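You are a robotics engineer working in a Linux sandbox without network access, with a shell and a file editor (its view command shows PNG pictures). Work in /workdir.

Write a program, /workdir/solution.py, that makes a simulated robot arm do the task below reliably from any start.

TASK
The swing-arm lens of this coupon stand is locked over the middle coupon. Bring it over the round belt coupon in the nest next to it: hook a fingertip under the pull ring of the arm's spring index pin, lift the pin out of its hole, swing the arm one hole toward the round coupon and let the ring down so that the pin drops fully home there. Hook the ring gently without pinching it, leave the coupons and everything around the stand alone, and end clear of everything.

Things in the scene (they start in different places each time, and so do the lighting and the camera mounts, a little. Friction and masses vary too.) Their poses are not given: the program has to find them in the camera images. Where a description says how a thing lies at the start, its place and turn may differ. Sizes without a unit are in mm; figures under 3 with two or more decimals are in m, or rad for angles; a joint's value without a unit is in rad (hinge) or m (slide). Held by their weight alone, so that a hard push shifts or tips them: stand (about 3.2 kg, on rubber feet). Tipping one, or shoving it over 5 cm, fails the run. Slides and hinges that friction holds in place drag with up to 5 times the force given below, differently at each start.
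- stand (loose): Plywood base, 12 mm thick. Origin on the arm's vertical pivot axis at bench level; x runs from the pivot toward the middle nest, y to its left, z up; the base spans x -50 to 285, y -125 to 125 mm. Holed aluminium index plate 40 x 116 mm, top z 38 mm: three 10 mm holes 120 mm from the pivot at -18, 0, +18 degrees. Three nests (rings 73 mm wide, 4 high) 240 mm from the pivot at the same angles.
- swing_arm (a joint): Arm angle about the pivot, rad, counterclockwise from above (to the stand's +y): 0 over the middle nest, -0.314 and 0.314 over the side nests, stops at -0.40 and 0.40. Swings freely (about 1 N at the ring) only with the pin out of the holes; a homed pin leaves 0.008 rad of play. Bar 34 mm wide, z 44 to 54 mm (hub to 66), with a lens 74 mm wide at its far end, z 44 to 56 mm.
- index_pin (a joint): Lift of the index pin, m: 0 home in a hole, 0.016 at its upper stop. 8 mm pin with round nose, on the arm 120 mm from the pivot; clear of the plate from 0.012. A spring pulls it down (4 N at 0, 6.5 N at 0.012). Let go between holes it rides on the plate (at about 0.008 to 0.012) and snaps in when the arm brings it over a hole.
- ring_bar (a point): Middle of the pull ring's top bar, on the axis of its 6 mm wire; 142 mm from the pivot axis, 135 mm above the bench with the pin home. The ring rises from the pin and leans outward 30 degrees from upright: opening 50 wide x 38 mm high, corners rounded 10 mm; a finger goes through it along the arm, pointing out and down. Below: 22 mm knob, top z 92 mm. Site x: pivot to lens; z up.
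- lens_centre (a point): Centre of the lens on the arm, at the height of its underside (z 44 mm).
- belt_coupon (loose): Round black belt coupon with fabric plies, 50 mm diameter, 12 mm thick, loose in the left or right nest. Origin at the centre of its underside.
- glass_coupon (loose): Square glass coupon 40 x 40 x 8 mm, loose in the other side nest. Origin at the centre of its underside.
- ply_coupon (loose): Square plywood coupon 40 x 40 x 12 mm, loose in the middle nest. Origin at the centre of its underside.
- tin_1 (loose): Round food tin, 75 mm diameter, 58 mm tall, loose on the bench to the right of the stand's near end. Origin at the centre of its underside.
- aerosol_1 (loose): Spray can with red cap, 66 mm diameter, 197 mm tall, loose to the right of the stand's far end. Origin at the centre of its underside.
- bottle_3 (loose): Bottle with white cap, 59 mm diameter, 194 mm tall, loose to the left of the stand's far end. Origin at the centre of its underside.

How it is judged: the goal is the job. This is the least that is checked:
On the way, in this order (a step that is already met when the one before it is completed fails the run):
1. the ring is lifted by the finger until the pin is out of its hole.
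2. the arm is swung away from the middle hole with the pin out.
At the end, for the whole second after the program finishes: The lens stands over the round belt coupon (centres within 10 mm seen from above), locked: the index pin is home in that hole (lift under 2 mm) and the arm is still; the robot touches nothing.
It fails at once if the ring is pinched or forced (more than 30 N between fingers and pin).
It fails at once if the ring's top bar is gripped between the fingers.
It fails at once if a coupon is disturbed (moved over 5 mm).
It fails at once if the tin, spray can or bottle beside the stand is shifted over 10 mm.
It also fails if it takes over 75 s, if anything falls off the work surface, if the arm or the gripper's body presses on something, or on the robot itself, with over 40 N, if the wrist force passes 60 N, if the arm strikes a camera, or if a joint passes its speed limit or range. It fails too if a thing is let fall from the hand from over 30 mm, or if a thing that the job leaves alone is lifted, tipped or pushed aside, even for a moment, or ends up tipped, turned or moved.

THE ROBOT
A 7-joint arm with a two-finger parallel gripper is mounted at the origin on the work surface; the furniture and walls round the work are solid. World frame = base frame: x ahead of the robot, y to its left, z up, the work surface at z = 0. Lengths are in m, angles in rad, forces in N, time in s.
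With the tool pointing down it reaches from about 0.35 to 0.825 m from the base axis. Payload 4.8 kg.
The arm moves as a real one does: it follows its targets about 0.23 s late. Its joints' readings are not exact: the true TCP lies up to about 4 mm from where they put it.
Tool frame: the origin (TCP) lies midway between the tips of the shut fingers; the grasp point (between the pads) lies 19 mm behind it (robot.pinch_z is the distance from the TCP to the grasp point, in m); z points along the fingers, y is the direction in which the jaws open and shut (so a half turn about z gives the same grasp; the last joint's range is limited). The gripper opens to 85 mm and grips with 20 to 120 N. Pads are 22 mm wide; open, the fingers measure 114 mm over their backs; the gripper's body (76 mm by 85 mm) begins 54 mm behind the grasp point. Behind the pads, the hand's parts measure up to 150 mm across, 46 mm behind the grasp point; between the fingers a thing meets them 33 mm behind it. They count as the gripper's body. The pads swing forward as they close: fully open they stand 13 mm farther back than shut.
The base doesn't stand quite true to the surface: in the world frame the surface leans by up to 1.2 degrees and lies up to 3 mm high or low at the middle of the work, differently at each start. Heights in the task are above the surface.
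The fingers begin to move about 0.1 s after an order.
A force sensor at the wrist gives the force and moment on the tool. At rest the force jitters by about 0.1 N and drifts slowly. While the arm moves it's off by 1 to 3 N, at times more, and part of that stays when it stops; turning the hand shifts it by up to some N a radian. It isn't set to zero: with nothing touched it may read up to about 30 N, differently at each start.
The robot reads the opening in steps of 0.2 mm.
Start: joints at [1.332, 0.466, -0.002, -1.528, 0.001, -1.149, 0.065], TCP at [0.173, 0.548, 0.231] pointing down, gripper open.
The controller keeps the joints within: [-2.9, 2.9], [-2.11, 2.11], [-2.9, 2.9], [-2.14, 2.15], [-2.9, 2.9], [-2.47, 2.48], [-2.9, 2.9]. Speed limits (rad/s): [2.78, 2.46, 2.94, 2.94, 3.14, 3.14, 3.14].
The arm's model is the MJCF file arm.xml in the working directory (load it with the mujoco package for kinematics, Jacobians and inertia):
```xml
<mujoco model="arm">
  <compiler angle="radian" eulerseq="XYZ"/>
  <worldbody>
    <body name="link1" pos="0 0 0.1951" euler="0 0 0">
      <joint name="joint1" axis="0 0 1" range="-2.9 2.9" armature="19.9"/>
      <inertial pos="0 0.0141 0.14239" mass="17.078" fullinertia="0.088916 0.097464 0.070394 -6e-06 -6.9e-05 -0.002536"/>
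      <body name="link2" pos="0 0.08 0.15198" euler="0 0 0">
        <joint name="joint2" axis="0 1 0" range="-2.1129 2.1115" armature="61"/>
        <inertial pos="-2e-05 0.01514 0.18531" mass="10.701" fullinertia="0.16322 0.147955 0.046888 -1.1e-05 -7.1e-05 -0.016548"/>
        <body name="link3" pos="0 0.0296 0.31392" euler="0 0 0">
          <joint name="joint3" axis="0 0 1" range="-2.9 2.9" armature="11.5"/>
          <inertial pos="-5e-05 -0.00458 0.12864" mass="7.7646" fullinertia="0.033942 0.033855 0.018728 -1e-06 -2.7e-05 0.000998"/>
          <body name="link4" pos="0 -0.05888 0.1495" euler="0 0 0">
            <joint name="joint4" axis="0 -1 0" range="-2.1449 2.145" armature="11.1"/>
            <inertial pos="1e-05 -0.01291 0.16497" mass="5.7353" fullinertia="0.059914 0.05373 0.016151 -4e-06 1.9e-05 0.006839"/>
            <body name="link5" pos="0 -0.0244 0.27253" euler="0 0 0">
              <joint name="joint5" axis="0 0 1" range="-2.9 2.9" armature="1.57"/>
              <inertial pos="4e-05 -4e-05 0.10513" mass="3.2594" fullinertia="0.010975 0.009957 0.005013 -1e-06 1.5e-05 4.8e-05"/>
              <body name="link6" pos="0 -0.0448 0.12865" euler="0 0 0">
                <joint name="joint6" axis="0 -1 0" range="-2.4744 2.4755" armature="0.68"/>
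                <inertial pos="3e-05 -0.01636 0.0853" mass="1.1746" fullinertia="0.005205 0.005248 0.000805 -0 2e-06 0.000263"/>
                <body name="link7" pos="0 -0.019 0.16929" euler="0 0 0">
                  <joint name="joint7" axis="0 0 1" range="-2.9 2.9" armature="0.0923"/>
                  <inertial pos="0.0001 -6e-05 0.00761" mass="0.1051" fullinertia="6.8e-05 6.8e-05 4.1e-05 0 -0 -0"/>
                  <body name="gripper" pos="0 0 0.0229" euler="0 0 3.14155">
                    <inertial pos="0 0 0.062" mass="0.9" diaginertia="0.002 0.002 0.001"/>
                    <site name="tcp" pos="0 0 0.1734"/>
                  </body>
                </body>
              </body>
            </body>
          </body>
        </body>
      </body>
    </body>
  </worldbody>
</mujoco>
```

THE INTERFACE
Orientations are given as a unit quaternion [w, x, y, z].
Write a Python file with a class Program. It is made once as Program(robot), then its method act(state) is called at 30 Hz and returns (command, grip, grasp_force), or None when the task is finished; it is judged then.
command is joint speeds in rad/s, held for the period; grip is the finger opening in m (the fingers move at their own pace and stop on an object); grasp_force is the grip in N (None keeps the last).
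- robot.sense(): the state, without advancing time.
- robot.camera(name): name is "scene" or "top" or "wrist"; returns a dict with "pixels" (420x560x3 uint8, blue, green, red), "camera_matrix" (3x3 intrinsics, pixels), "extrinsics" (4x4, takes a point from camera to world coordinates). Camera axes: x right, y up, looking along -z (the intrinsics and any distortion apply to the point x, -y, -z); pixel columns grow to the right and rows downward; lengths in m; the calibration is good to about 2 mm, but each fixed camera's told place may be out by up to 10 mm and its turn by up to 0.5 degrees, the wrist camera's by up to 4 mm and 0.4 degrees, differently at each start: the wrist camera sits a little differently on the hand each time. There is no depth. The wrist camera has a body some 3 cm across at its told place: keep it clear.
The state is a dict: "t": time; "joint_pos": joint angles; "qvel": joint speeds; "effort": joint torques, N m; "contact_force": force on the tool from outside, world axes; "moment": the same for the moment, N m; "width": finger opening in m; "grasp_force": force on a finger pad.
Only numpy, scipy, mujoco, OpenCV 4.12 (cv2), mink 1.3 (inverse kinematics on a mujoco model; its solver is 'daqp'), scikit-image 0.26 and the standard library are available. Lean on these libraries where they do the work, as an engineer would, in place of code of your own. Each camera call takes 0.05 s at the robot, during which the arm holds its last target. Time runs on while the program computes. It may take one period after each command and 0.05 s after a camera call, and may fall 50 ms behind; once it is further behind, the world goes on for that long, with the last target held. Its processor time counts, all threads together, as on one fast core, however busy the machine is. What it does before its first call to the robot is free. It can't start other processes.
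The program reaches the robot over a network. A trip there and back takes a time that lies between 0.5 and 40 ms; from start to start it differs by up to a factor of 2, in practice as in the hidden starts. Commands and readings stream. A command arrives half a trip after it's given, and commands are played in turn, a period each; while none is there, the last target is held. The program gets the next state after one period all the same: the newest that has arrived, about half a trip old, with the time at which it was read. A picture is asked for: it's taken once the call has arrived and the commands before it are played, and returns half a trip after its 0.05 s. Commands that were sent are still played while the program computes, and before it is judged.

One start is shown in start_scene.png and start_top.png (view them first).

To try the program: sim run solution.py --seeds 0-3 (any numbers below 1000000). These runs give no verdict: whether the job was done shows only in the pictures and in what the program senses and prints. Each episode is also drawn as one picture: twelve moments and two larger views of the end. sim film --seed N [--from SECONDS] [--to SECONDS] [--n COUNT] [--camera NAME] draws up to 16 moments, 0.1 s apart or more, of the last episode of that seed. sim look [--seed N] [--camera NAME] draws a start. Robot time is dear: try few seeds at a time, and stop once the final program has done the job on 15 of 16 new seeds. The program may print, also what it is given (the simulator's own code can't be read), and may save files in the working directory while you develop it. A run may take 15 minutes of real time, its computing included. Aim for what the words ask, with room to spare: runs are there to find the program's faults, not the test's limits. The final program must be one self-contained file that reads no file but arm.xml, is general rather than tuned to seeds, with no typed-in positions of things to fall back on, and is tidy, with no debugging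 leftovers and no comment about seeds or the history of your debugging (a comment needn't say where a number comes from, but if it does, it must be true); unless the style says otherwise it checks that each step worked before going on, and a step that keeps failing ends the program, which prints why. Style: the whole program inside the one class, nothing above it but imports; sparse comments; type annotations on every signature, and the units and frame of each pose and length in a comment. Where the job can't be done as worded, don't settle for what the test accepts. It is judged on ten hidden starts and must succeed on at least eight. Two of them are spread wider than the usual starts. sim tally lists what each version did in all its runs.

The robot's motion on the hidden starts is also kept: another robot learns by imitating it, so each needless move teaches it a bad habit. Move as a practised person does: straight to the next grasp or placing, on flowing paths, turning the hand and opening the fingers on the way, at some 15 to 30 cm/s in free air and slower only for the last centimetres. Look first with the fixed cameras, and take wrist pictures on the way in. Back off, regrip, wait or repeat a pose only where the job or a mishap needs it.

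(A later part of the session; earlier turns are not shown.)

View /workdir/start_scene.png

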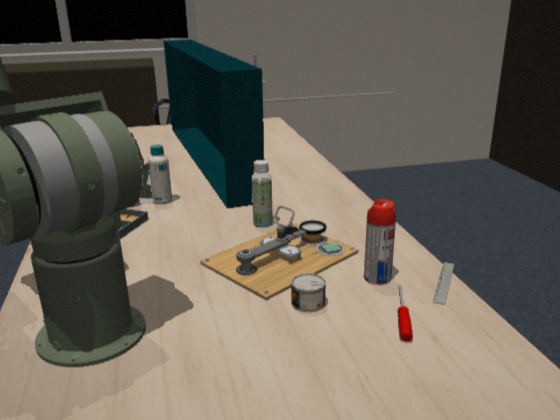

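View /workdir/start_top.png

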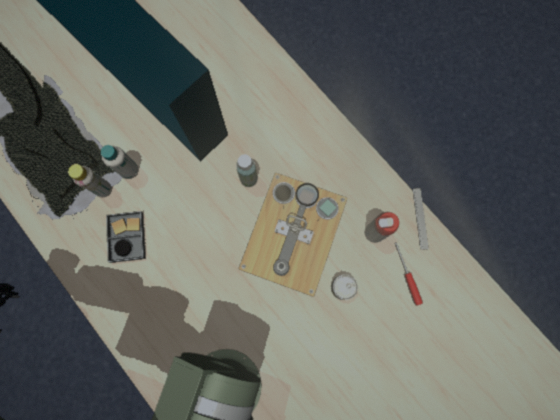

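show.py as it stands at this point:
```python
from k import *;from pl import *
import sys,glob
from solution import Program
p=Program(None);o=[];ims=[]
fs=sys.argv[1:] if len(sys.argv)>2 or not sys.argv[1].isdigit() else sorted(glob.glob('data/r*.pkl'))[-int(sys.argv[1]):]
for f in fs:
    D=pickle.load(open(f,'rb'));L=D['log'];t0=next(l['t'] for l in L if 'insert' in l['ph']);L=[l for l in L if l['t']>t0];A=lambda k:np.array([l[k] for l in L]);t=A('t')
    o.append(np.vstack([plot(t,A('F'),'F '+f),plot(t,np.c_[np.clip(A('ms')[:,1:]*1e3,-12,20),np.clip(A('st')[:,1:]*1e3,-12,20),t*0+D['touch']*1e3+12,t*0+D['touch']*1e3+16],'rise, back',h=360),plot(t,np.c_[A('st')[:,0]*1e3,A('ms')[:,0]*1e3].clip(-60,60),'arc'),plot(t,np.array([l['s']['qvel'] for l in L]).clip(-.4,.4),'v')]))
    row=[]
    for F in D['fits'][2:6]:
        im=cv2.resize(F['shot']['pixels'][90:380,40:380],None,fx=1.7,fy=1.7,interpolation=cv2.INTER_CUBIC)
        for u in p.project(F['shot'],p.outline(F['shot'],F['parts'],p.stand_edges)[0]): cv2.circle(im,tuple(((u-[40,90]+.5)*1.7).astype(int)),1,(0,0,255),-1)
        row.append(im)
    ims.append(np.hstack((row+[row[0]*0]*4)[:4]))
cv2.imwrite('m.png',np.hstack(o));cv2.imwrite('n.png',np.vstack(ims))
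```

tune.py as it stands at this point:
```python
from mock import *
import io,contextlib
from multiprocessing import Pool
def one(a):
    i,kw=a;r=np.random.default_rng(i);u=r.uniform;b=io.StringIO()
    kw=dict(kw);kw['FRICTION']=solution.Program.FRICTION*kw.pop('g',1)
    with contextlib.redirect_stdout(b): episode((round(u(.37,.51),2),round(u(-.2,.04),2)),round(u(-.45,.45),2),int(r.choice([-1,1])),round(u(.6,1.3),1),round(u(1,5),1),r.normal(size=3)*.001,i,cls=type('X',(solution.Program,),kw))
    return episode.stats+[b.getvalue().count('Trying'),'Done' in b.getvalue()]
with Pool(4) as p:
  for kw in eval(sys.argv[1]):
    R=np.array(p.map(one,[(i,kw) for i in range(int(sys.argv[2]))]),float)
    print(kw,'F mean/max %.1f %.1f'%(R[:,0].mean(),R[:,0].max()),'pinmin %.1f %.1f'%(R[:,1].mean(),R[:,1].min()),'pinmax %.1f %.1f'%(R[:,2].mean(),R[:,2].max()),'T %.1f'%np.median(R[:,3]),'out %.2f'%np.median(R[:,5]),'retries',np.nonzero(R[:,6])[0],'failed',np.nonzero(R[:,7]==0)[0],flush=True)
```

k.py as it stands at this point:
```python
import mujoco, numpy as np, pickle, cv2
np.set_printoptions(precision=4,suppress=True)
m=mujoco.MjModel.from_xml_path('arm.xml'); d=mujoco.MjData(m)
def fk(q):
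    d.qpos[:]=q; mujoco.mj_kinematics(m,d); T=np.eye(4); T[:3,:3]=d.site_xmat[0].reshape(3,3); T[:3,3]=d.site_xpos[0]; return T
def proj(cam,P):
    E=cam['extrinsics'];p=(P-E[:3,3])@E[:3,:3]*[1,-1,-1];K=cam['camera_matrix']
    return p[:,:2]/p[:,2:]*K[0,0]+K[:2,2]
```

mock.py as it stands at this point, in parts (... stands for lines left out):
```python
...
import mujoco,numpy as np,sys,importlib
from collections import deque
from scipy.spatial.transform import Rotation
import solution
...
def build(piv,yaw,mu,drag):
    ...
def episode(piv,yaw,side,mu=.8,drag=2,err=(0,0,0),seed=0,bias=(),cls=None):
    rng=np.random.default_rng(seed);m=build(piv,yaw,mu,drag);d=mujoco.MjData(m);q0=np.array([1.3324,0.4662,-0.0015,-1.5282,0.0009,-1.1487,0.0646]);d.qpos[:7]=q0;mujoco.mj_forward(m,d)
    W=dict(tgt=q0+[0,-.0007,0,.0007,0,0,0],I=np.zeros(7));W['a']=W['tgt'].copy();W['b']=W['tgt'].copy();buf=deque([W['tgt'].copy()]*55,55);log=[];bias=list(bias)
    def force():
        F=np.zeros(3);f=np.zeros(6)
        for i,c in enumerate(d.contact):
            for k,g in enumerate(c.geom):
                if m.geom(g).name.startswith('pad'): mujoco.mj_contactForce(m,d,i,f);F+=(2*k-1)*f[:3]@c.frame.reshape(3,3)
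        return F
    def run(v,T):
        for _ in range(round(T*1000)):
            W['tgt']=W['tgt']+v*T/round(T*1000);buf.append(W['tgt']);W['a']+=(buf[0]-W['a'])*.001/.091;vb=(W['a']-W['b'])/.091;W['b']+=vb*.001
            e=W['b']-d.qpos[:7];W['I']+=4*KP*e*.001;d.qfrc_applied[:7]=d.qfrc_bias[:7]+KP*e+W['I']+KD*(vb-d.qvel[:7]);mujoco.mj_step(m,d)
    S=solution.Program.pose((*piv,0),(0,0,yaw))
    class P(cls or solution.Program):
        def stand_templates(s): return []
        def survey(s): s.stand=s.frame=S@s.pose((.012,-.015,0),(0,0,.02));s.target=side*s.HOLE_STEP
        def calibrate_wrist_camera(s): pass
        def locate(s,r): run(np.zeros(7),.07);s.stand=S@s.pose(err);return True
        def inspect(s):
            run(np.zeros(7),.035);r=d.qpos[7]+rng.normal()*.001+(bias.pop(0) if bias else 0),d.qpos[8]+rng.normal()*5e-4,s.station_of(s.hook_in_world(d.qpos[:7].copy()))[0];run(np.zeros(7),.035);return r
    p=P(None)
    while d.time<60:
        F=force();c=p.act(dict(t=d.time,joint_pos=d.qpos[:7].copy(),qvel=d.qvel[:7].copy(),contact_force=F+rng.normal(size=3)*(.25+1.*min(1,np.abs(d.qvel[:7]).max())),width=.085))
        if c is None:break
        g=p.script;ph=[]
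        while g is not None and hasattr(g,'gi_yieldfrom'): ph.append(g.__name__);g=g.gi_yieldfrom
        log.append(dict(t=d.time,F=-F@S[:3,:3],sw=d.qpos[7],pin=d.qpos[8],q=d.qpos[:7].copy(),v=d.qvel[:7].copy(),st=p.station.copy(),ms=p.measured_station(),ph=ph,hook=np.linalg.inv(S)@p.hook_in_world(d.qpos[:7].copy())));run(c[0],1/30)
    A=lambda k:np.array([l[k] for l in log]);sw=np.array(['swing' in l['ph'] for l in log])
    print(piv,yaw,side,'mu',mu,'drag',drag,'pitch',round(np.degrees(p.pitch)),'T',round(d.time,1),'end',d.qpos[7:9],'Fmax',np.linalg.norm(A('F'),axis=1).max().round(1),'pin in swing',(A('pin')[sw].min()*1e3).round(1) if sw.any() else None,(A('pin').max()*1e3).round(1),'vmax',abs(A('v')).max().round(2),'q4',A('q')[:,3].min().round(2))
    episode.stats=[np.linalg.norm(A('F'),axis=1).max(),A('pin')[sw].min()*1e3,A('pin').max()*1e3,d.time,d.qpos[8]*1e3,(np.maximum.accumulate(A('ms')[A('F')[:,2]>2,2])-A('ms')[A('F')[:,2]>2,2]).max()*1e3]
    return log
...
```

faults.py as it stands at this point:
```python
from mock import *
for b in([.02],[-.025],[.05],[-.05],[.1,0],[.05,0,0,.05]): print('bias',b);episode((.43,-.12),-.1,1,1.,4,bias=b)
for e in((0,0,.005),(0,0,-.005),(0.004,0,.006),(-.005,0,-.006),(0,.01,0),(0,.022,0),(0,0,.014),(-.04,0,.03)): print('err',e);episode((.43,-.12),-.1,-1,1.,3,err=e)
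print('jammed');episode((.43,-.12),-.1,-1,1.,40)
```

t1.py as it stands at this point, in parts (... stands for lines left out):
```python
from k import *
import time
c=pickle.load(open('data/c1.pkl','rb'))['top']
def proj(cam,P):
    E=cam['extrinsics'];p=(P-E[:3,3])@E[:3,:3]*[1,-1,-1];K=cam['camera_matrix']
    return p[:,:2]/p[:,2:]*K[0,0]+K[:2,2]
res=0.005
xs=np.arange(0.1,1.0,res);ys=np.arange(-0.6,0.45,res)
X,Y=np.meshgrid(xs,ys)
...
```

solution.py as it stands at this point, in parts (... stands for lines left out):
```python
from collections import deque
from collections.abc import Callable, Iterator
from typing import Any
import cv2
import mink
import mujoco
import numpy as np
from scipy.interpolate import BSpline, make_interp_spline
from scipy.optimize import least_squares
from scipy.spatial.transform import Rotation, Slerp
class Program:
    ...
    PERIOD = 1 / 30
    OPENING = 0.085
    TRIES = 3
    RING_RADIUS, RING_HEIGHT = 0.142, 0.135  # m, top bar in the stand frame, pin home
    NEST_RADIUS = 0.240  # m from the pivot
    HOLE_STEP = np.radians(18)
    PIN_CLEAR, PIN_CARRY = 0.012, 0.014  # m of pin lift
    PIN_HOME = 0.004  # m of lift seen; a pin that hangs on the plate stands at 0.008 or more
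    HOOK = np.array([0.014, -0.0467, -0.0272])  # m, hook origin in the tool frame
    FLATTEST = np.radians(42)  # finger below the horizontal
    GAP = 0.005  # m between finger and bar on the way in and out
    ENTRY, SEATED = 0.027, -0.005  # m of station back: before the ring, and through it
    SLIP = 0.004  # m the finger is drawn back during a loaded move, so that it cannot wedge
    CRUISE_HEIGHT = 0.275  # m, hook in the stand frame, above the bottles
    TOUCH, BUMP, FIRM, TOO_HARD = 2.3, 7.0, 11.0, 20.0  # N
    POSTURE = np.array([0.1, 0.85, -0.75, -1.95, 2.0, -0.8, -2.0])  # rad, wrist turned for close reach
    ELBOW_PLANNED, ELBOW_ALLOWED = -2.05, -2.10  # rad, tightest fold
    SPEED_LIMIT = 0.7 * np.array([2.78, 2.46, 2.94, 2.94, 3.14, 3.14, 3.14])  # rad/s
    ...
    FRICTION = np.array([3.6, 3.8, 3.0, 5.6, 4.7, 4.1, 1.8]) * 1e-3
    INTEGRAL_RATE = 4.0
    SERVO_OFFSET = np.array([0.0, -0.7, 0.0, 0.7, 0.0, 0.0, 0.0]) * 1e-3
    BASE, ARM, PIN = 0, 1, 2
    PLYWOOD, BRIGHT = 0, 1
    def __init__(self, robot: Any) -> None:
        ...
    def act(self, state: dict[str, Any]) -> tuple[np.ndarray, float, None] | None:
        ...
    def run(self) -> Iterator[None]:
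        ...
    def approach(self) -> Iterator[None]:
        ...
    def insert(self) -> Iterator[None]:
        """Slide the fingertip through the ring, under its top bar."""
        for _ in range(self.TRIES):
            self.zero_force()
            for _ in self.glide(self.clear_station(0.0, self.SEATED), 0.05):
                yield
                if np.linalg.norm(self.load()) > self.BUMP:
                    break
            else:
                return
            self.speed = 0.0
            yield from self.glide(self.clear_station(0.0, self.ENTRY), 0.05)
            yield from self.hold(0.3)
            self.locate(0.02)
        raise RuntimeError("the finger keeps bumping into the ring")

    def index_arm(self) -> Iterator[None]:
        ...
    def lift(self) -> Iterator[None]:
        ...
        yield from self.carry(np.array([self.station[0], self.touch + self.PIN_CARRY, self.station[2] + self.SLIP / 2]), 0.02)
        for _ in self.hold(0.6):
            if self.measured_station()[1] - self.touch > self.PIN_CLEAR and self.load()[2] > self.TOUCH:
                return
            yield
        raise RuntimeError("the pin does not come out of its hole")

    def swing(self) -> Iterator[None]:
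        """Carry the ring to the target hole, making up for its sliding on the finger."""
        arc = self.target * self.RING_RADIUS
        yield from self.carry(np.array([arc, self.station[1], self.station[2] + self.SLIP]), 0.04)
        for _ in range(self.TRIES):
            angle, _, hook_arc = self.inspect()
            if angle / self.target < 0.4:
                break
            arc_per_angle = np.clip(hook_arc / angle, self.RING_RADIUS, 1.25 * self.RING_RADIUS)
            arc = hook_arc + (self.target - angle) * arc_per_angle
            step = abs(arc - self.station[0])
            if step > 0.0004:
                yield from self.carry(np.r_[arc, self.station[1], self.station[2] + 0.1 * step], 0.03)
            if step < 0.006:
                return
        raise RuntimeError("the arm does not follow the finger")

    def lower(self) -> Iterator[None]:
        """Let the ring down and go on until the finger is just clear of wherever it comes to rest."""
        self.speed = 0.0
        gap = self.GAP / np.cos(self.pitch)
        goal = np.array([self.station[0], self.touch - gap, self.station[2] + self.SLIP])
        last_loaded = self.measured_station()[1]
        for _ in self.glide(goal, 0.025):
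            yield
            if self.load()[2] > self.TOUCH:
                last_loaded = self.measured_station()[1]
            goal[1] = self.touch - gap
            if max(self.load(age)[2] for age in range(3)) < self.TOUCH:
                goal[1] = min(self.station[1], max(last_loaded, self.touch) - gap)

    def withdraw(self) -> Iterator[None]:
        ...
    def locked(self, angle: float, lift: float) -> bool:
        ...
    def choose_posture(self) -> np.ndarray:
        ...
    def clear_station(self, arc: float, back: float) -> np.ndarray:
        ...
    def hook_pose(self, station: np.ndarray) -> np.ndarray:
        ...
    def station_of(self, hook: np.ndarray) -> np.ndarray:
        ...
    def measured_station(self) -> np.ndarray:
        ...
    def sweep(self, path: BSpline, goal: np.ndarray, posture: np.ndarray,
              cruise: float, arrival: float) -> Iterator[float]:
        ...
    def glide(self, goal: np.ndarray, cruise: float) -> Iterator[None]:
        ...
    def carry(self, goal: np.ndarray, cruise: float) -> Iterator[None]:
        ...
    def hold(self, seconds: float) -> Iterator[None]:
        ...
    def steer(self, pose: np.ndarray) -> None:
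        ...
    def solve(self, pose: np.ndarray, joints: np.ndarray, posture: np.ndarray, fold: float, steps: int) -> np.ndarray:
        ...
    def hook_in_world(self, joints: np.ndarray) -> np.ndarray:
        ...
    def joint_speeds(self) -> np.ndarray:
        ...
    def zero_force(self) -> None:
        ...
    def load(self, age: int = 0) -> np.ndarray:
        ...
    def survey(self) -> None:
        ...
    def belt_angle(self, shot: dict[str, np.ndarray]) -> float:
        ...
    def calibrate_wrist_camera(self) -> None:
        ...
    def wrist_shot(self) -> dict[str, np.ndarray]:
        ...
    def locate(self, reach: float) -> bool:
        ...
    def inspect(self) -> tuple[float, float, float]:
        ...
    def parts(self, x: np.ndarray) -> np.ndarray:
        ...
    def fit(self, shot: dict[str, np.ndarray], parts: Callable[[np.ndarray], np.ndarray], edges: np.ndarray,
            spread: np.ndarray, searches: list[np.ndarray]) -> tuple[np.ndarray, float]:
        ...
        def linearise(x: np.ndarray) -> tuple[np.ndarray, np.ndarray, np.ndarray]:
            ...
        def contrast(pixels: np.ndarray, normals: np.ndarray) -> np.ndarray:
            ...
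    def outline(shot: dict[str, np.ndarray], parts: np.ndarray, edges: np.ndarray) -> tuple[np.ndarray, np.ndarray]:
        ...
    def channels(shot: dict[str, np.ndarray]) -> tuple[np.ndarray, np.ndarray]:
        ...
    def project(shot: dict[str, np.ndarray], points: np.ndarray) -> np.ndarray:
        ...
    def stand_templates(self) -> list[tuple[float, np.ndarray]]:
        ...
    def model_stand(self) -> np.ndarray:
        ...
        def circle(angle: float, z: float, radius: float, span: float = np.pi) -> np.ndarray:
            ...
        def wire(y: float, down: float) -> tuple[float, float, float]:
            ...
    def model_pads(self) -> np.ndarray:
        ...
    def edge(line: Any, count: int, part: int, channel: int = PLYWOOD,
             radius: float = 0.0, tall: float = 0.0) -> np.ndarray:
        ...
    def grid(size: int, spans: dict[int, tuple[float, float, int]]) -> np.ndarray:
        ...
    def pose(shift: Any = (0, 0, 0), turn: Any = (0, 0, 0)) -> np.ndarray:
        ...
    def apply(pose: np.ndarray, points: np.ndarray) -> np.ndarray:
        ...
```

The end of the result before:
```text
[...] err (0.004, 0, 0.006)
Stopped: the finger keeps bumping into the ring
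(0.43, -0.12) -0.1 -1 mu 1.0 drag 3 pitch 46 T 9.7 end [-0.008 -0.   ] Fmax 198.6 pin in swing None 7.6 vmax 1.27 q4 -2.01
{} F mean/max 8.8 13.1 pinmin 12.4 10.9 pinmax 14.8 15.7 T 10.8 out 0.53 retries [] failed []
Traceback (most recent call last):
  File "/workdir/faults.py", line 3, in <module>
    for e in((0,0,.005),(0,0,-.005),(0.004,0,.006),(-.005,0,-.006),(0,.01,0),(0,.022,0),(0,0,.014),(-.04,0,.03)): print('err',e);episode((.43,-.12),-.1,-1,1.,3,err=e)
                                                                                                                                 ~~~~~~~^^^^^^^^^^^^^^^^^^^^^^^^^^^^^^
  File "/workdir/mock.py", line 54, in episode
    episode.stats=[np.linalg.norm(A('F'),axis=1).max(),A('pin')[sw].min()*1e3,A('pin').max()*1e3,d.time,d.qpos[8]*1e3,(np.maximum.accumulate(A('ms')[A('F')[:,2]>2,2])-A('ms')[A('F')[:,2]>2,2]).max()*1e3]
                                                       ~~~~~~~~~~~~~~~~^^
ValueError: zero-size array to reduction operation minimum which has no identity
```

```bash
cd /workdir; sed -i 's/^    episode.stats=/    if sw.any(): episode.stats=/' mock.py; sed -i 's/^for b in(.*//; s/(0,0,.005),(0,0,-.005),(0.004,0,.006),(-.005,0,-.006),//' faults.py; OMP_NUM_THREADS=1 python faults.py; cat solution.py devtail.py > dev.py; sim run dev.py --seeds 7-10; python show.py 4
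```

View /workdir/m.png

View /workdir/n.png

```text
err (0, 0.01, 0)
Done: the lens is locked over the belt coupon.
(0.43, -0.12) -0.1 -1 mu 1.0 drag 3 pitch 46 T 12.6 end [-0.323 -0.   ] Fmax 10.2 pin in swing 11.3 14.8 vmax 1.27 q4 -2.1
err (0, 0.022, 0)
Stopped: the finger keeps bumping into the ring
(0.43, -0.12) -0.1 -1 mu 1.0 drag 3 pitch 46 T 9.6 end [ 0.008 -0.   ] Fmax 145.0 pin in swing None 8.1 vmax 1.27 q4 -2.05
err (0, 0, 0.014)
Stopped: the finger keeps bumping into the ring
(0.43, -0.12) -0.1 -1 mu 1.0 drag 3 pitch 46 T 10.5 end [-0.008 -0.   ] Fmax 191.8 pin in swing None 0.0 vmax 1.27 q4 -2.02
err (-0.04, 0, 0.03)
Trying again: the finger finds no ring to lift
Trying again: the finger finds no ring to lift
Stopped: the finger finds no ring to lift
(0.43, -0.12) -0.1 -1 mu 1.0 drag 3 pitch 46 T 14.4 end [ 0. -0.] Fmax 0.0 pin in swing None 0.0 vmax 1.27 q4 -2.09
jammed
Trying again: the ring resists
Trying again: the ring resists
Stopped: the finger is caught on the way out
(0.43, -0.12) -0.1 -1 mu 1.0 drag 40 pitch 46 T 15.5 end [-0.114  0.012] Fmax 45.1 pin in swing 11.0 15.5 vmax 1.27 q4 -2.04
seed 7: ran (12.17 s)
  peaks (forces smoothed over 0.04 s; joint_speed as a share of its limit): {'wrist_N': 7.71, 'joint_speed': 0.53}
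  printed:
    inspect t=7.91 angle-target -0.0167 lift 15.7 slip -1.1 sup 0.70
    inspect t=9.44 angle-target 0.0041 lift 1.2 slip -2.0 sup 0.72
    inspect t=10.81 angle-target 0.0036 lift 0.7 slip -0.5 sup 0.82
    Done: the lens is locked over the belt coupon.
    data/r921915095.pkl pitch 51 target 0.31 touch 2.9 pad [-0.1 -0.5 -1.7] sup [1.0, 0.84, 0.81, 0.7, 0.72, 0.82]
seed 8: ran (12.76 s)
  peaks (forces smoothed over 0.04 s; joint_speed as a share of its limit): {'wrist_N': 9.91, 'joint_speed': 0.41}
  printed:
    inspect t=7.88 angle-target 0.0869 lift 13.7 slip -7.5 sup 0.67
    inspect t=8.65 angle-target 0.0157 lift 14.0 slip -9.1 sup 0.63
    inspect t=10.05 angle-target -0.0088 lift 1.2 slip -9.1 sup 0.63
    inspect t=11.38 angle-target -0.0094 lift 0.7 slip -6.5 sup 0.78
    Done: the lens is locked over the belt coupon.
    data/r921915986.pkl pitch 47 target -0.31 touch 1.7 pad [-0.7 -0.9 -1.7] sup [0.83, 0.79, 0.8, 0.67, 0.63, 0.63, 0.78]
seed 9: ran (12.5 s)
  peaks (forces smoothed over 0.04 s; joint_speed as a share of its limit): {'wrist_N': 8.01, 'joint_speed': 0.41}
  printed:
    inspect t=8.15 angle-target 0.0562 lift 14.3 slip -3.3 sup 0.68
    inspect t=9.81 angle-target -0.0026 lift 0.9 slip -3.9 sup 0.64
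    inspect t=11.13 angle-target -0.0032 lift 0.8 slip -3.3 sup 0.78
    Done: the lens is locked over the belt coupon.
    data/r921915553.pkl pitch 45 target -0.31 touch 0.9 pad [-0.   2.1 -1.8] sup [1.0, 0.75, 0.8, 0.68, 0.64, 0.78]
seed 10: ran (12.05 s)
  peaks (forces smoothed over 0.04 s; joint_speed as a share of its limit): {'wrist_N': 8.26, 'joint_speed': 0.51}
  printed:
    inspect t=8.07 angle-target -0.0248 lift 15.6 slip -0.0 sup 0.71
    inspect t=9.32 angle-target 0.0016 lift 1.2 slip -0.9 sup 0.72
    inspect t=10.68 angle-target 0.0018 lift 0.3 slip 0.0 sup 0.82
    Done: the lens is locked over the belt coupon.
    data/r921914899.pkl pitch 50 target 0.31 touch 1.8 pad [-2.6 -2.   0.8] sup [0.98, 0.87, 0.83, 0.71, 0.72, 0.82]
seed 7 drawn, picture: /workdir/pics/film_11_7.png
seed 8 drawn, picture: /workdir/pics/film_11_8.png
seed 9 drawn, picture: /workdir/pics/film_11_9.png
seed 10 drawn, picture: /workdir/pics/film_11_10.png
4 run
```

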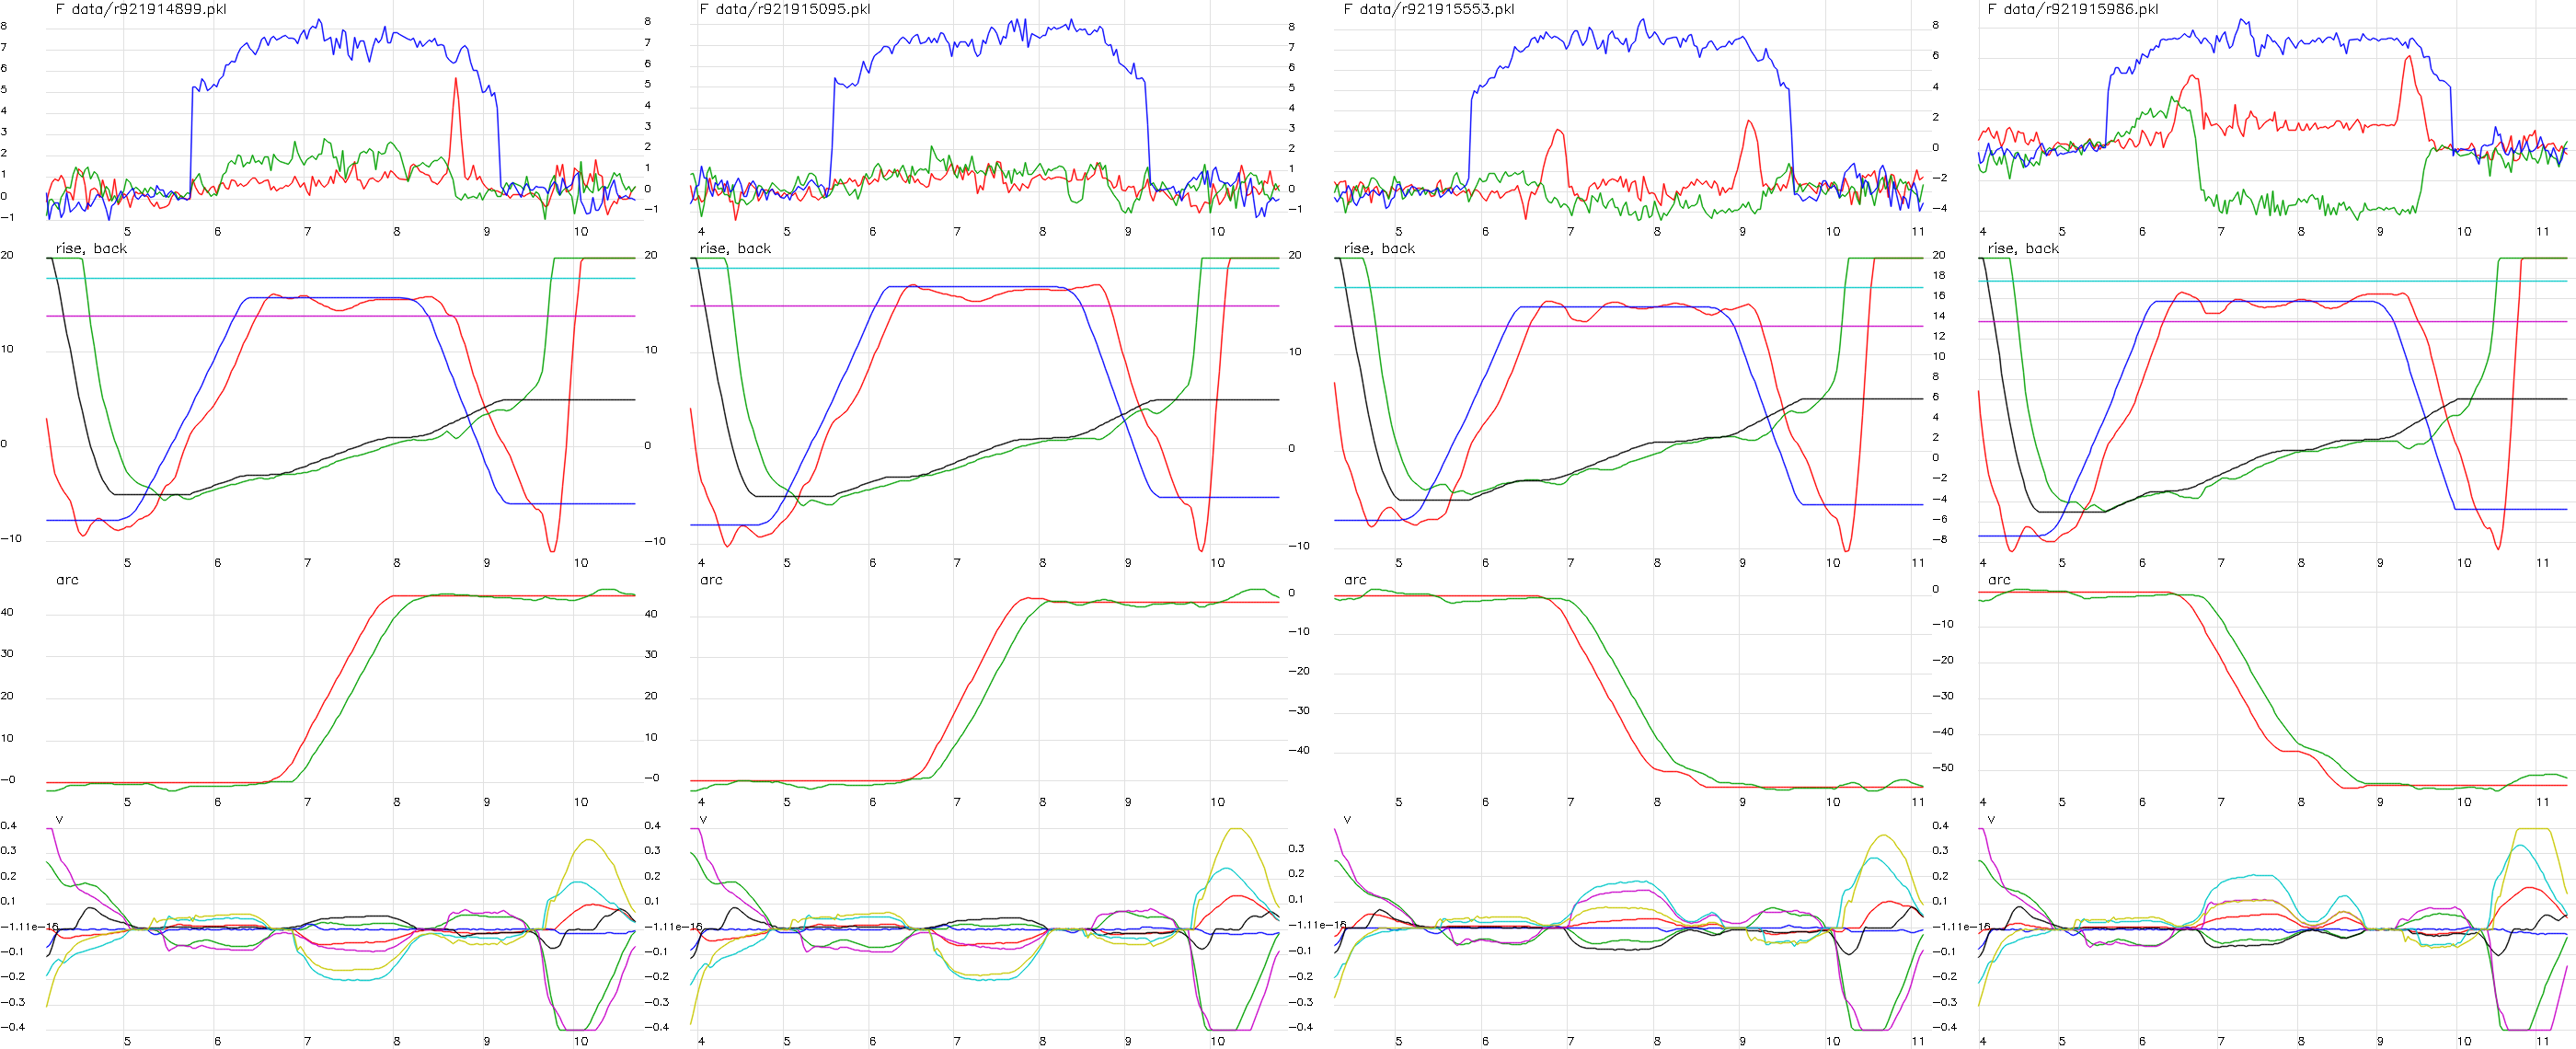

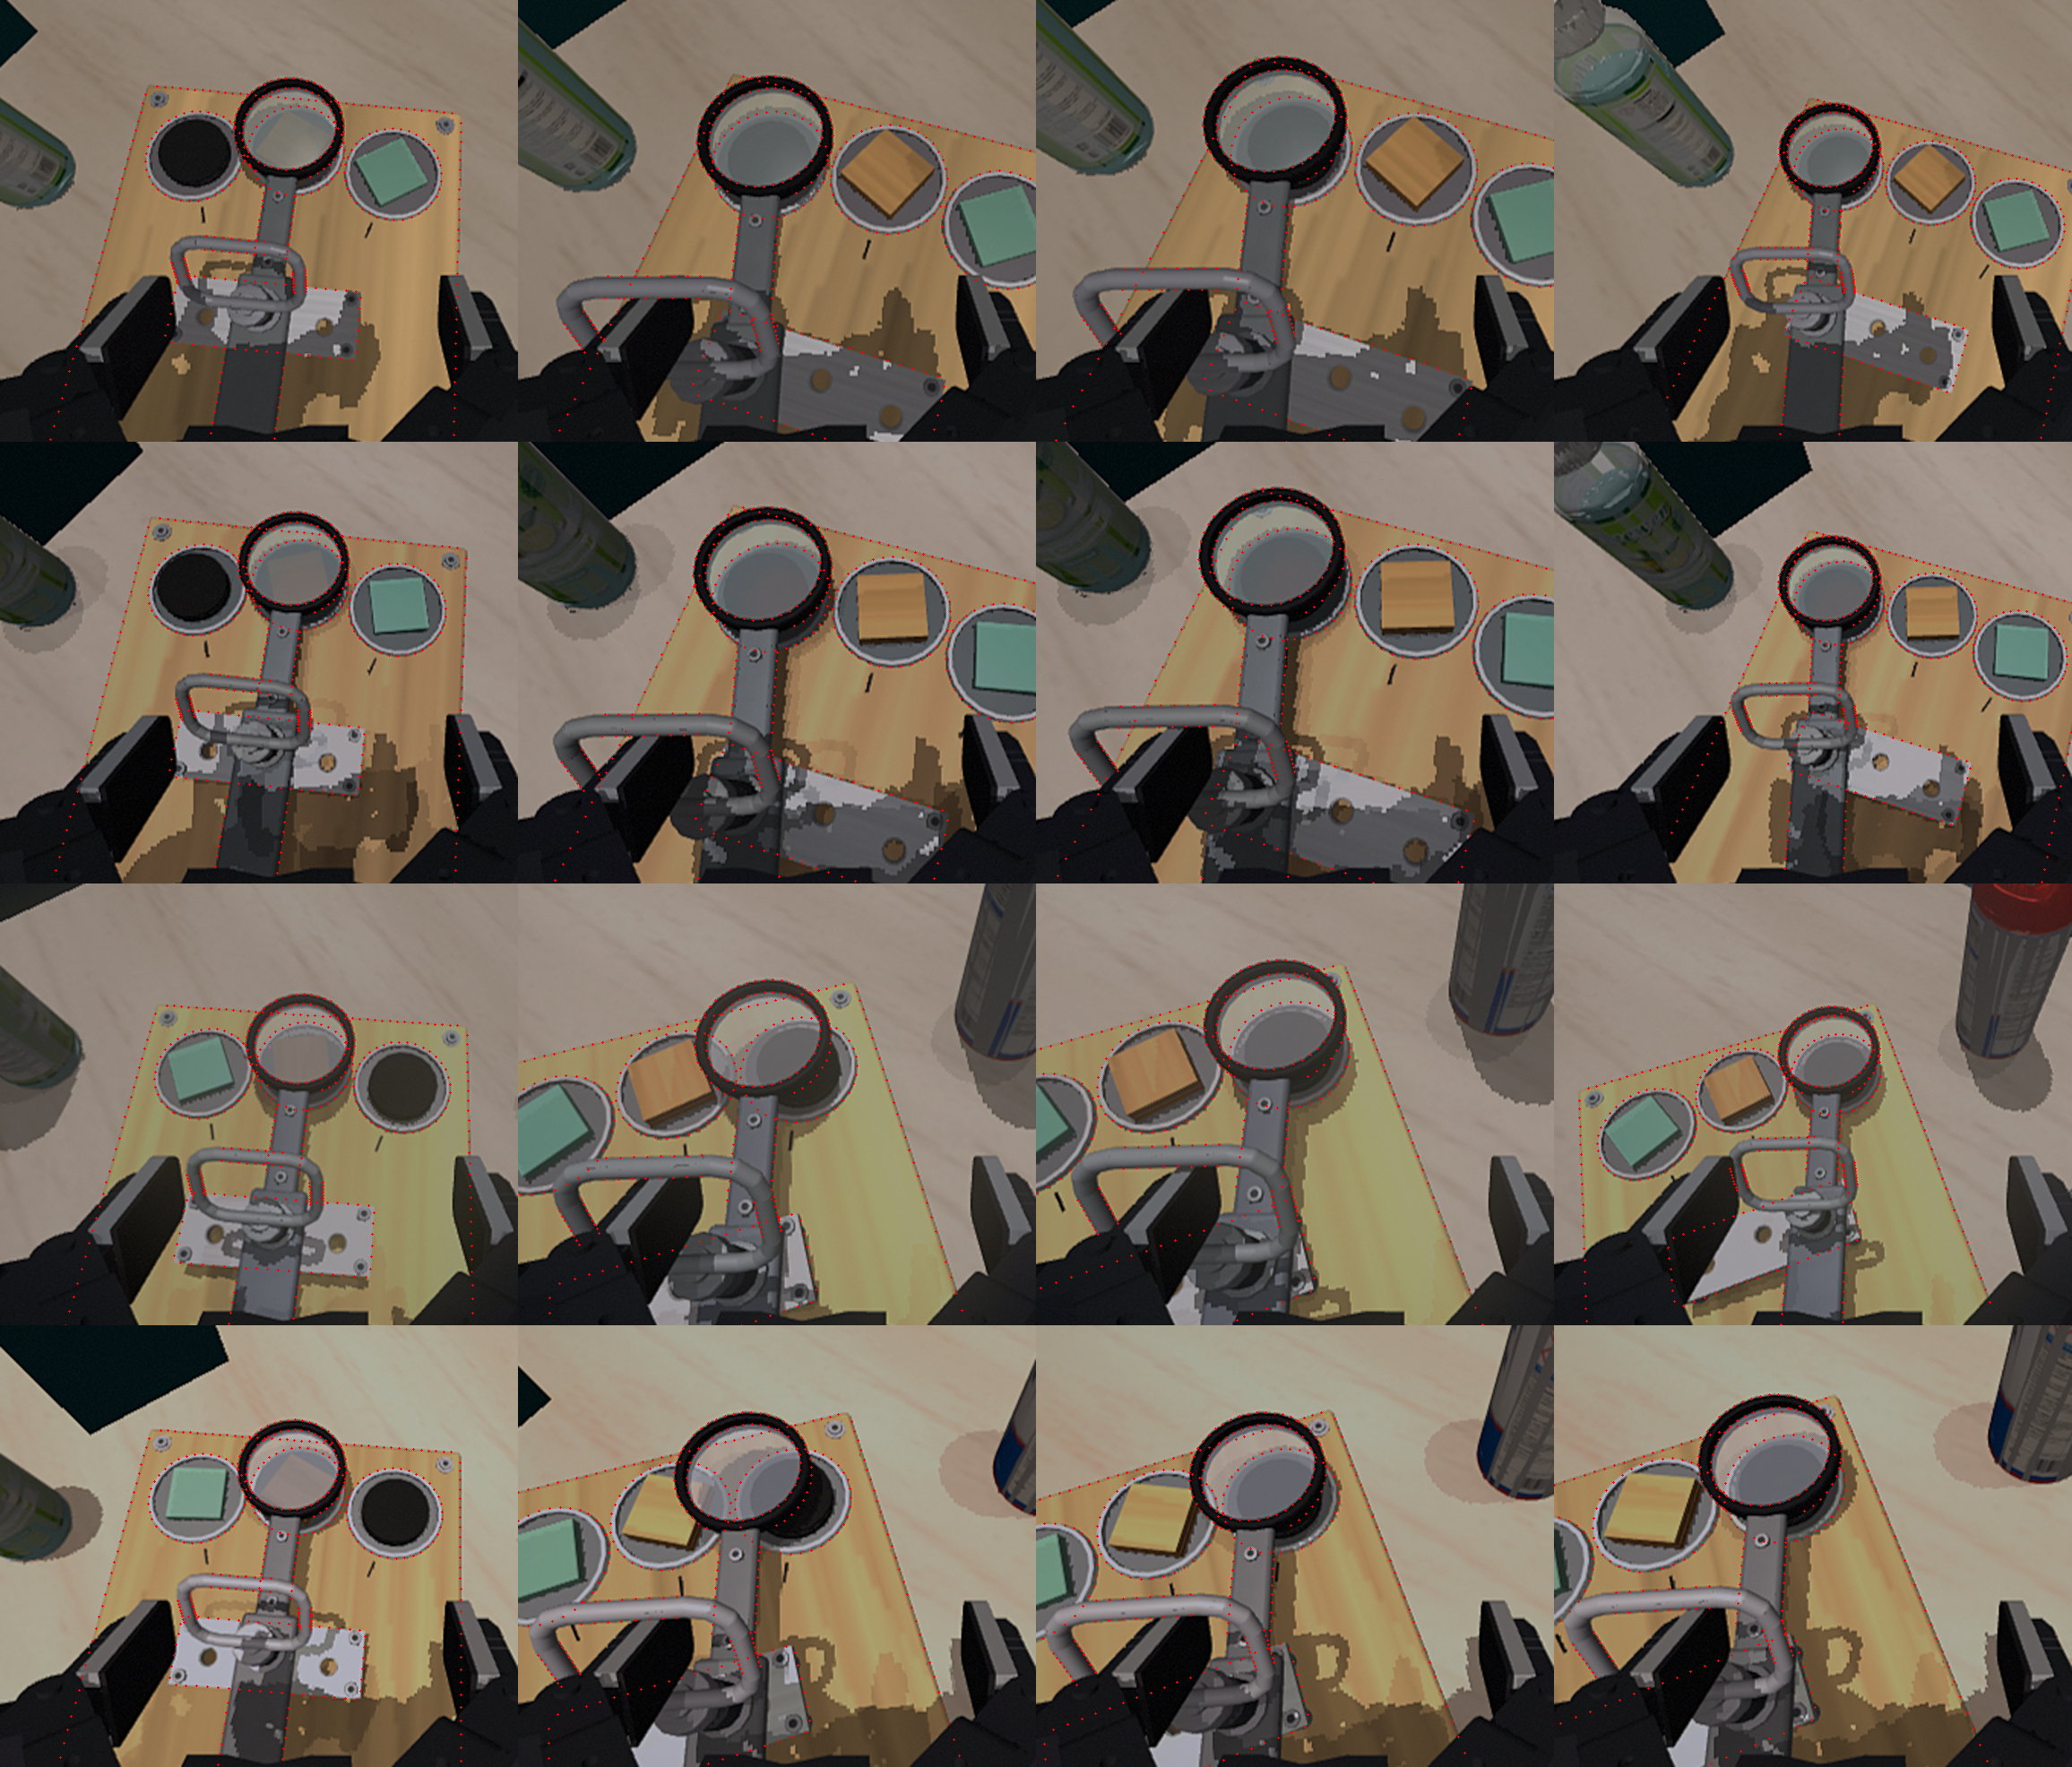

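```bash
cd /workdir; python - <<'E'
s=open('solution.py').read()
def rep(a,b):
    global s
    assert s.count(a)==1,a
    s=s.replace(a,b)
def between(a,b,new):
    global s
    i=s.index(a);j=s.index(b,i);s=s[:i]+new+s[j:]
between('    def swing(','    def lower(','''    def swing(self) -> Iterator[None]:
        """Carry the ring to the target hole, making up for its sliding on the finger."""
        goal = np.array([self.target * self.RING_RADIUS, self.station[1], self.station[2] + self.SLIP])
        look_due = abs(goal[0] - self.station[0]) > 0.02
        for _ in self.carry(goal, 0.04):
            yield
            if look_due and abs(goal[0] - self.station[0]) < 0.007:
                goal[0], look_due = self.arc_for_target(), False
        for _ in range(self.TRIES):
            arc = self.arc_for_target()
            step = abs(arc - self.station[0])
            if step > 0.0007:
                yield from self.carry(np.array([arc, self.station[1], self.station[2] + 0.1 * step]), 0.03)
            if step < 0.005:
                return
        raise RuntimeError("the arm does not settle over the target hole")

    def arc_for_target(self) -> float:
        """The hook's arc (m) that will bring the pin over the target hole, from a wrist picture."""
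        angle, _, hook_arc = self.inspect()
        if angle / self.target < 0.3:
            raise RuntimeError("the arm does not follow the finger")
        sliding = np.clip(hook_arc / (angle * self.RING_RADIUS) - 1, 0.0, 0.3)
        return hook_arc + (self.target - angle) * self.RING_RADIUS * (1 + sliding / 2)

''')
rep("            self.speed = 0.0\n            yield from self.glide(self.clear_station(0.0, self.ENTRY)","            yield from self.glide(self.clear_station(0.0, self.ENTRY)")
rep("        self.speed = 0.0\n        gap =","        gap =")
open('solution.py','w').write(s)
E
OMP_NUM_THREADS=1 python tune.py "[{}]" 80
for s in $(seq 40 99); do f=$(sim look --seed $s --camera top | awk '{print $2}'); mv $f looks/t$s.png; done
for s in $(seq 0 99); do f=$(sim look --seed $s --camera wrist | awk '{print $2}'); mv $f looks/w$s.png; done
cat > t13.py <<'E'
from k import *
from solution import *
c=pickle.load(open('data/c1.pkl','rb'))
class R:
    def camera(s,n): return {**c[n],'pixels':cv2.imread(f'looks/{n[0]}{s.i}.png')}
class P(Program):
    def fit(s,*a):
        r=super().fit(*a);s.last=r;return r
r=R();p=P(r);p.state=c['s'];X=[];ims=[]
for r.i in range(100):
    p.survey()
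    try:p.calibrate_wrist_camera()
    except RuntimeError as e: print(r.i,e)
    X.append(np.r_[p.last[0]*1e3,p.last[1]])
    sh=r.camera('top');u=p.project(sh,p.apply(p.stand,np.array([[.2,0,.02],[.24*np.cos(p.target),.24*np.sin(p.target),.02]])))
    im=cv2.resize(sh['pixels'],None,fx=2,fy=2);cv2.circle(im,tuple((u[1]*2+1).astype(int)),3,(0,0,255),-1);x,y=(u[0]*2).astype(int);ims.append(im[y-50:y+50,x-90:x+90])
X=np.array(X);print(X.mean(0),X.std(0),X.min(0),X.max(0));print(np.argsort(X[:,3])[:8],np.sort(X[:,3])[:8],X[np.argsort(X[:,3])[:8]])
cv2.imwrite('m.png',np.vstack([np.hstack(ims[i:i+10]) for i in range(0,100,10)]))
o=[]
for r.i in np.argsort(X[:,3])[:9]:
    try:p.calibrate_wrist_camera()
    except RuntimeError:pass
    sh=r.camera('wrist');im=cv2.resize(sh['pixels'][255:355,110:390],None,fx=2.5,fy=2.5)
    for u in p.project(sh,p.apply(p.hook_in_world(c['s']['joint_pos'])@p.pose(p.last[0]-p.HOOK),p.pad_edges[:,:3])): cv2.circle(im,tuple(((u-[110,255]+.5)*2.5).astype(int)),1,(0,0,255),-1)
    o.append(im)
cv2.imwrite('n.png',np.vstack([np.hstack(o[i:i+3]) for i in(0,3,6)]))
E
python t13.py
```

View /workdir/m.png

View /workdir/n.png

```text
{} F mean/max 8.9 13.1 pinmin 12.4 11.6 pinmax 14.8 15.7 T 10.7 out 0.56 retries [] failed []
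[-0.1029  0.1474 -0.8105  0.9178] [1.8518 1.5035 1.6988 0.0798] [-3.4739 -3.0847 -4.1395  0.7167] [3.7398 3.2917 2.3307 1.    ]
[31 33  2 62 38 60 17 19] [0.7167 0.7167 0.75   0.7833 0.8167 0.8167 0.8167 0.8167] [[ 2.1312  3.2917 -0.7567  0.7167]
 [ 3.7398  0.5574 -0.0042  0.7167]
 [-2.9978  0.9744 -0.2165  0.75  ]
 [-1.8951 -0.3913 -1.9419  0.7833]
 [-1.6022  1.1693 -1.9908  0.8167]
 [ 3.1014  2.7407  0.1276  0.8167]
 [ 2.6452 -0.2217 -2.9379  0.8167]
 [-0.6878 -1.5654 -0.7453  0.8167]]
```

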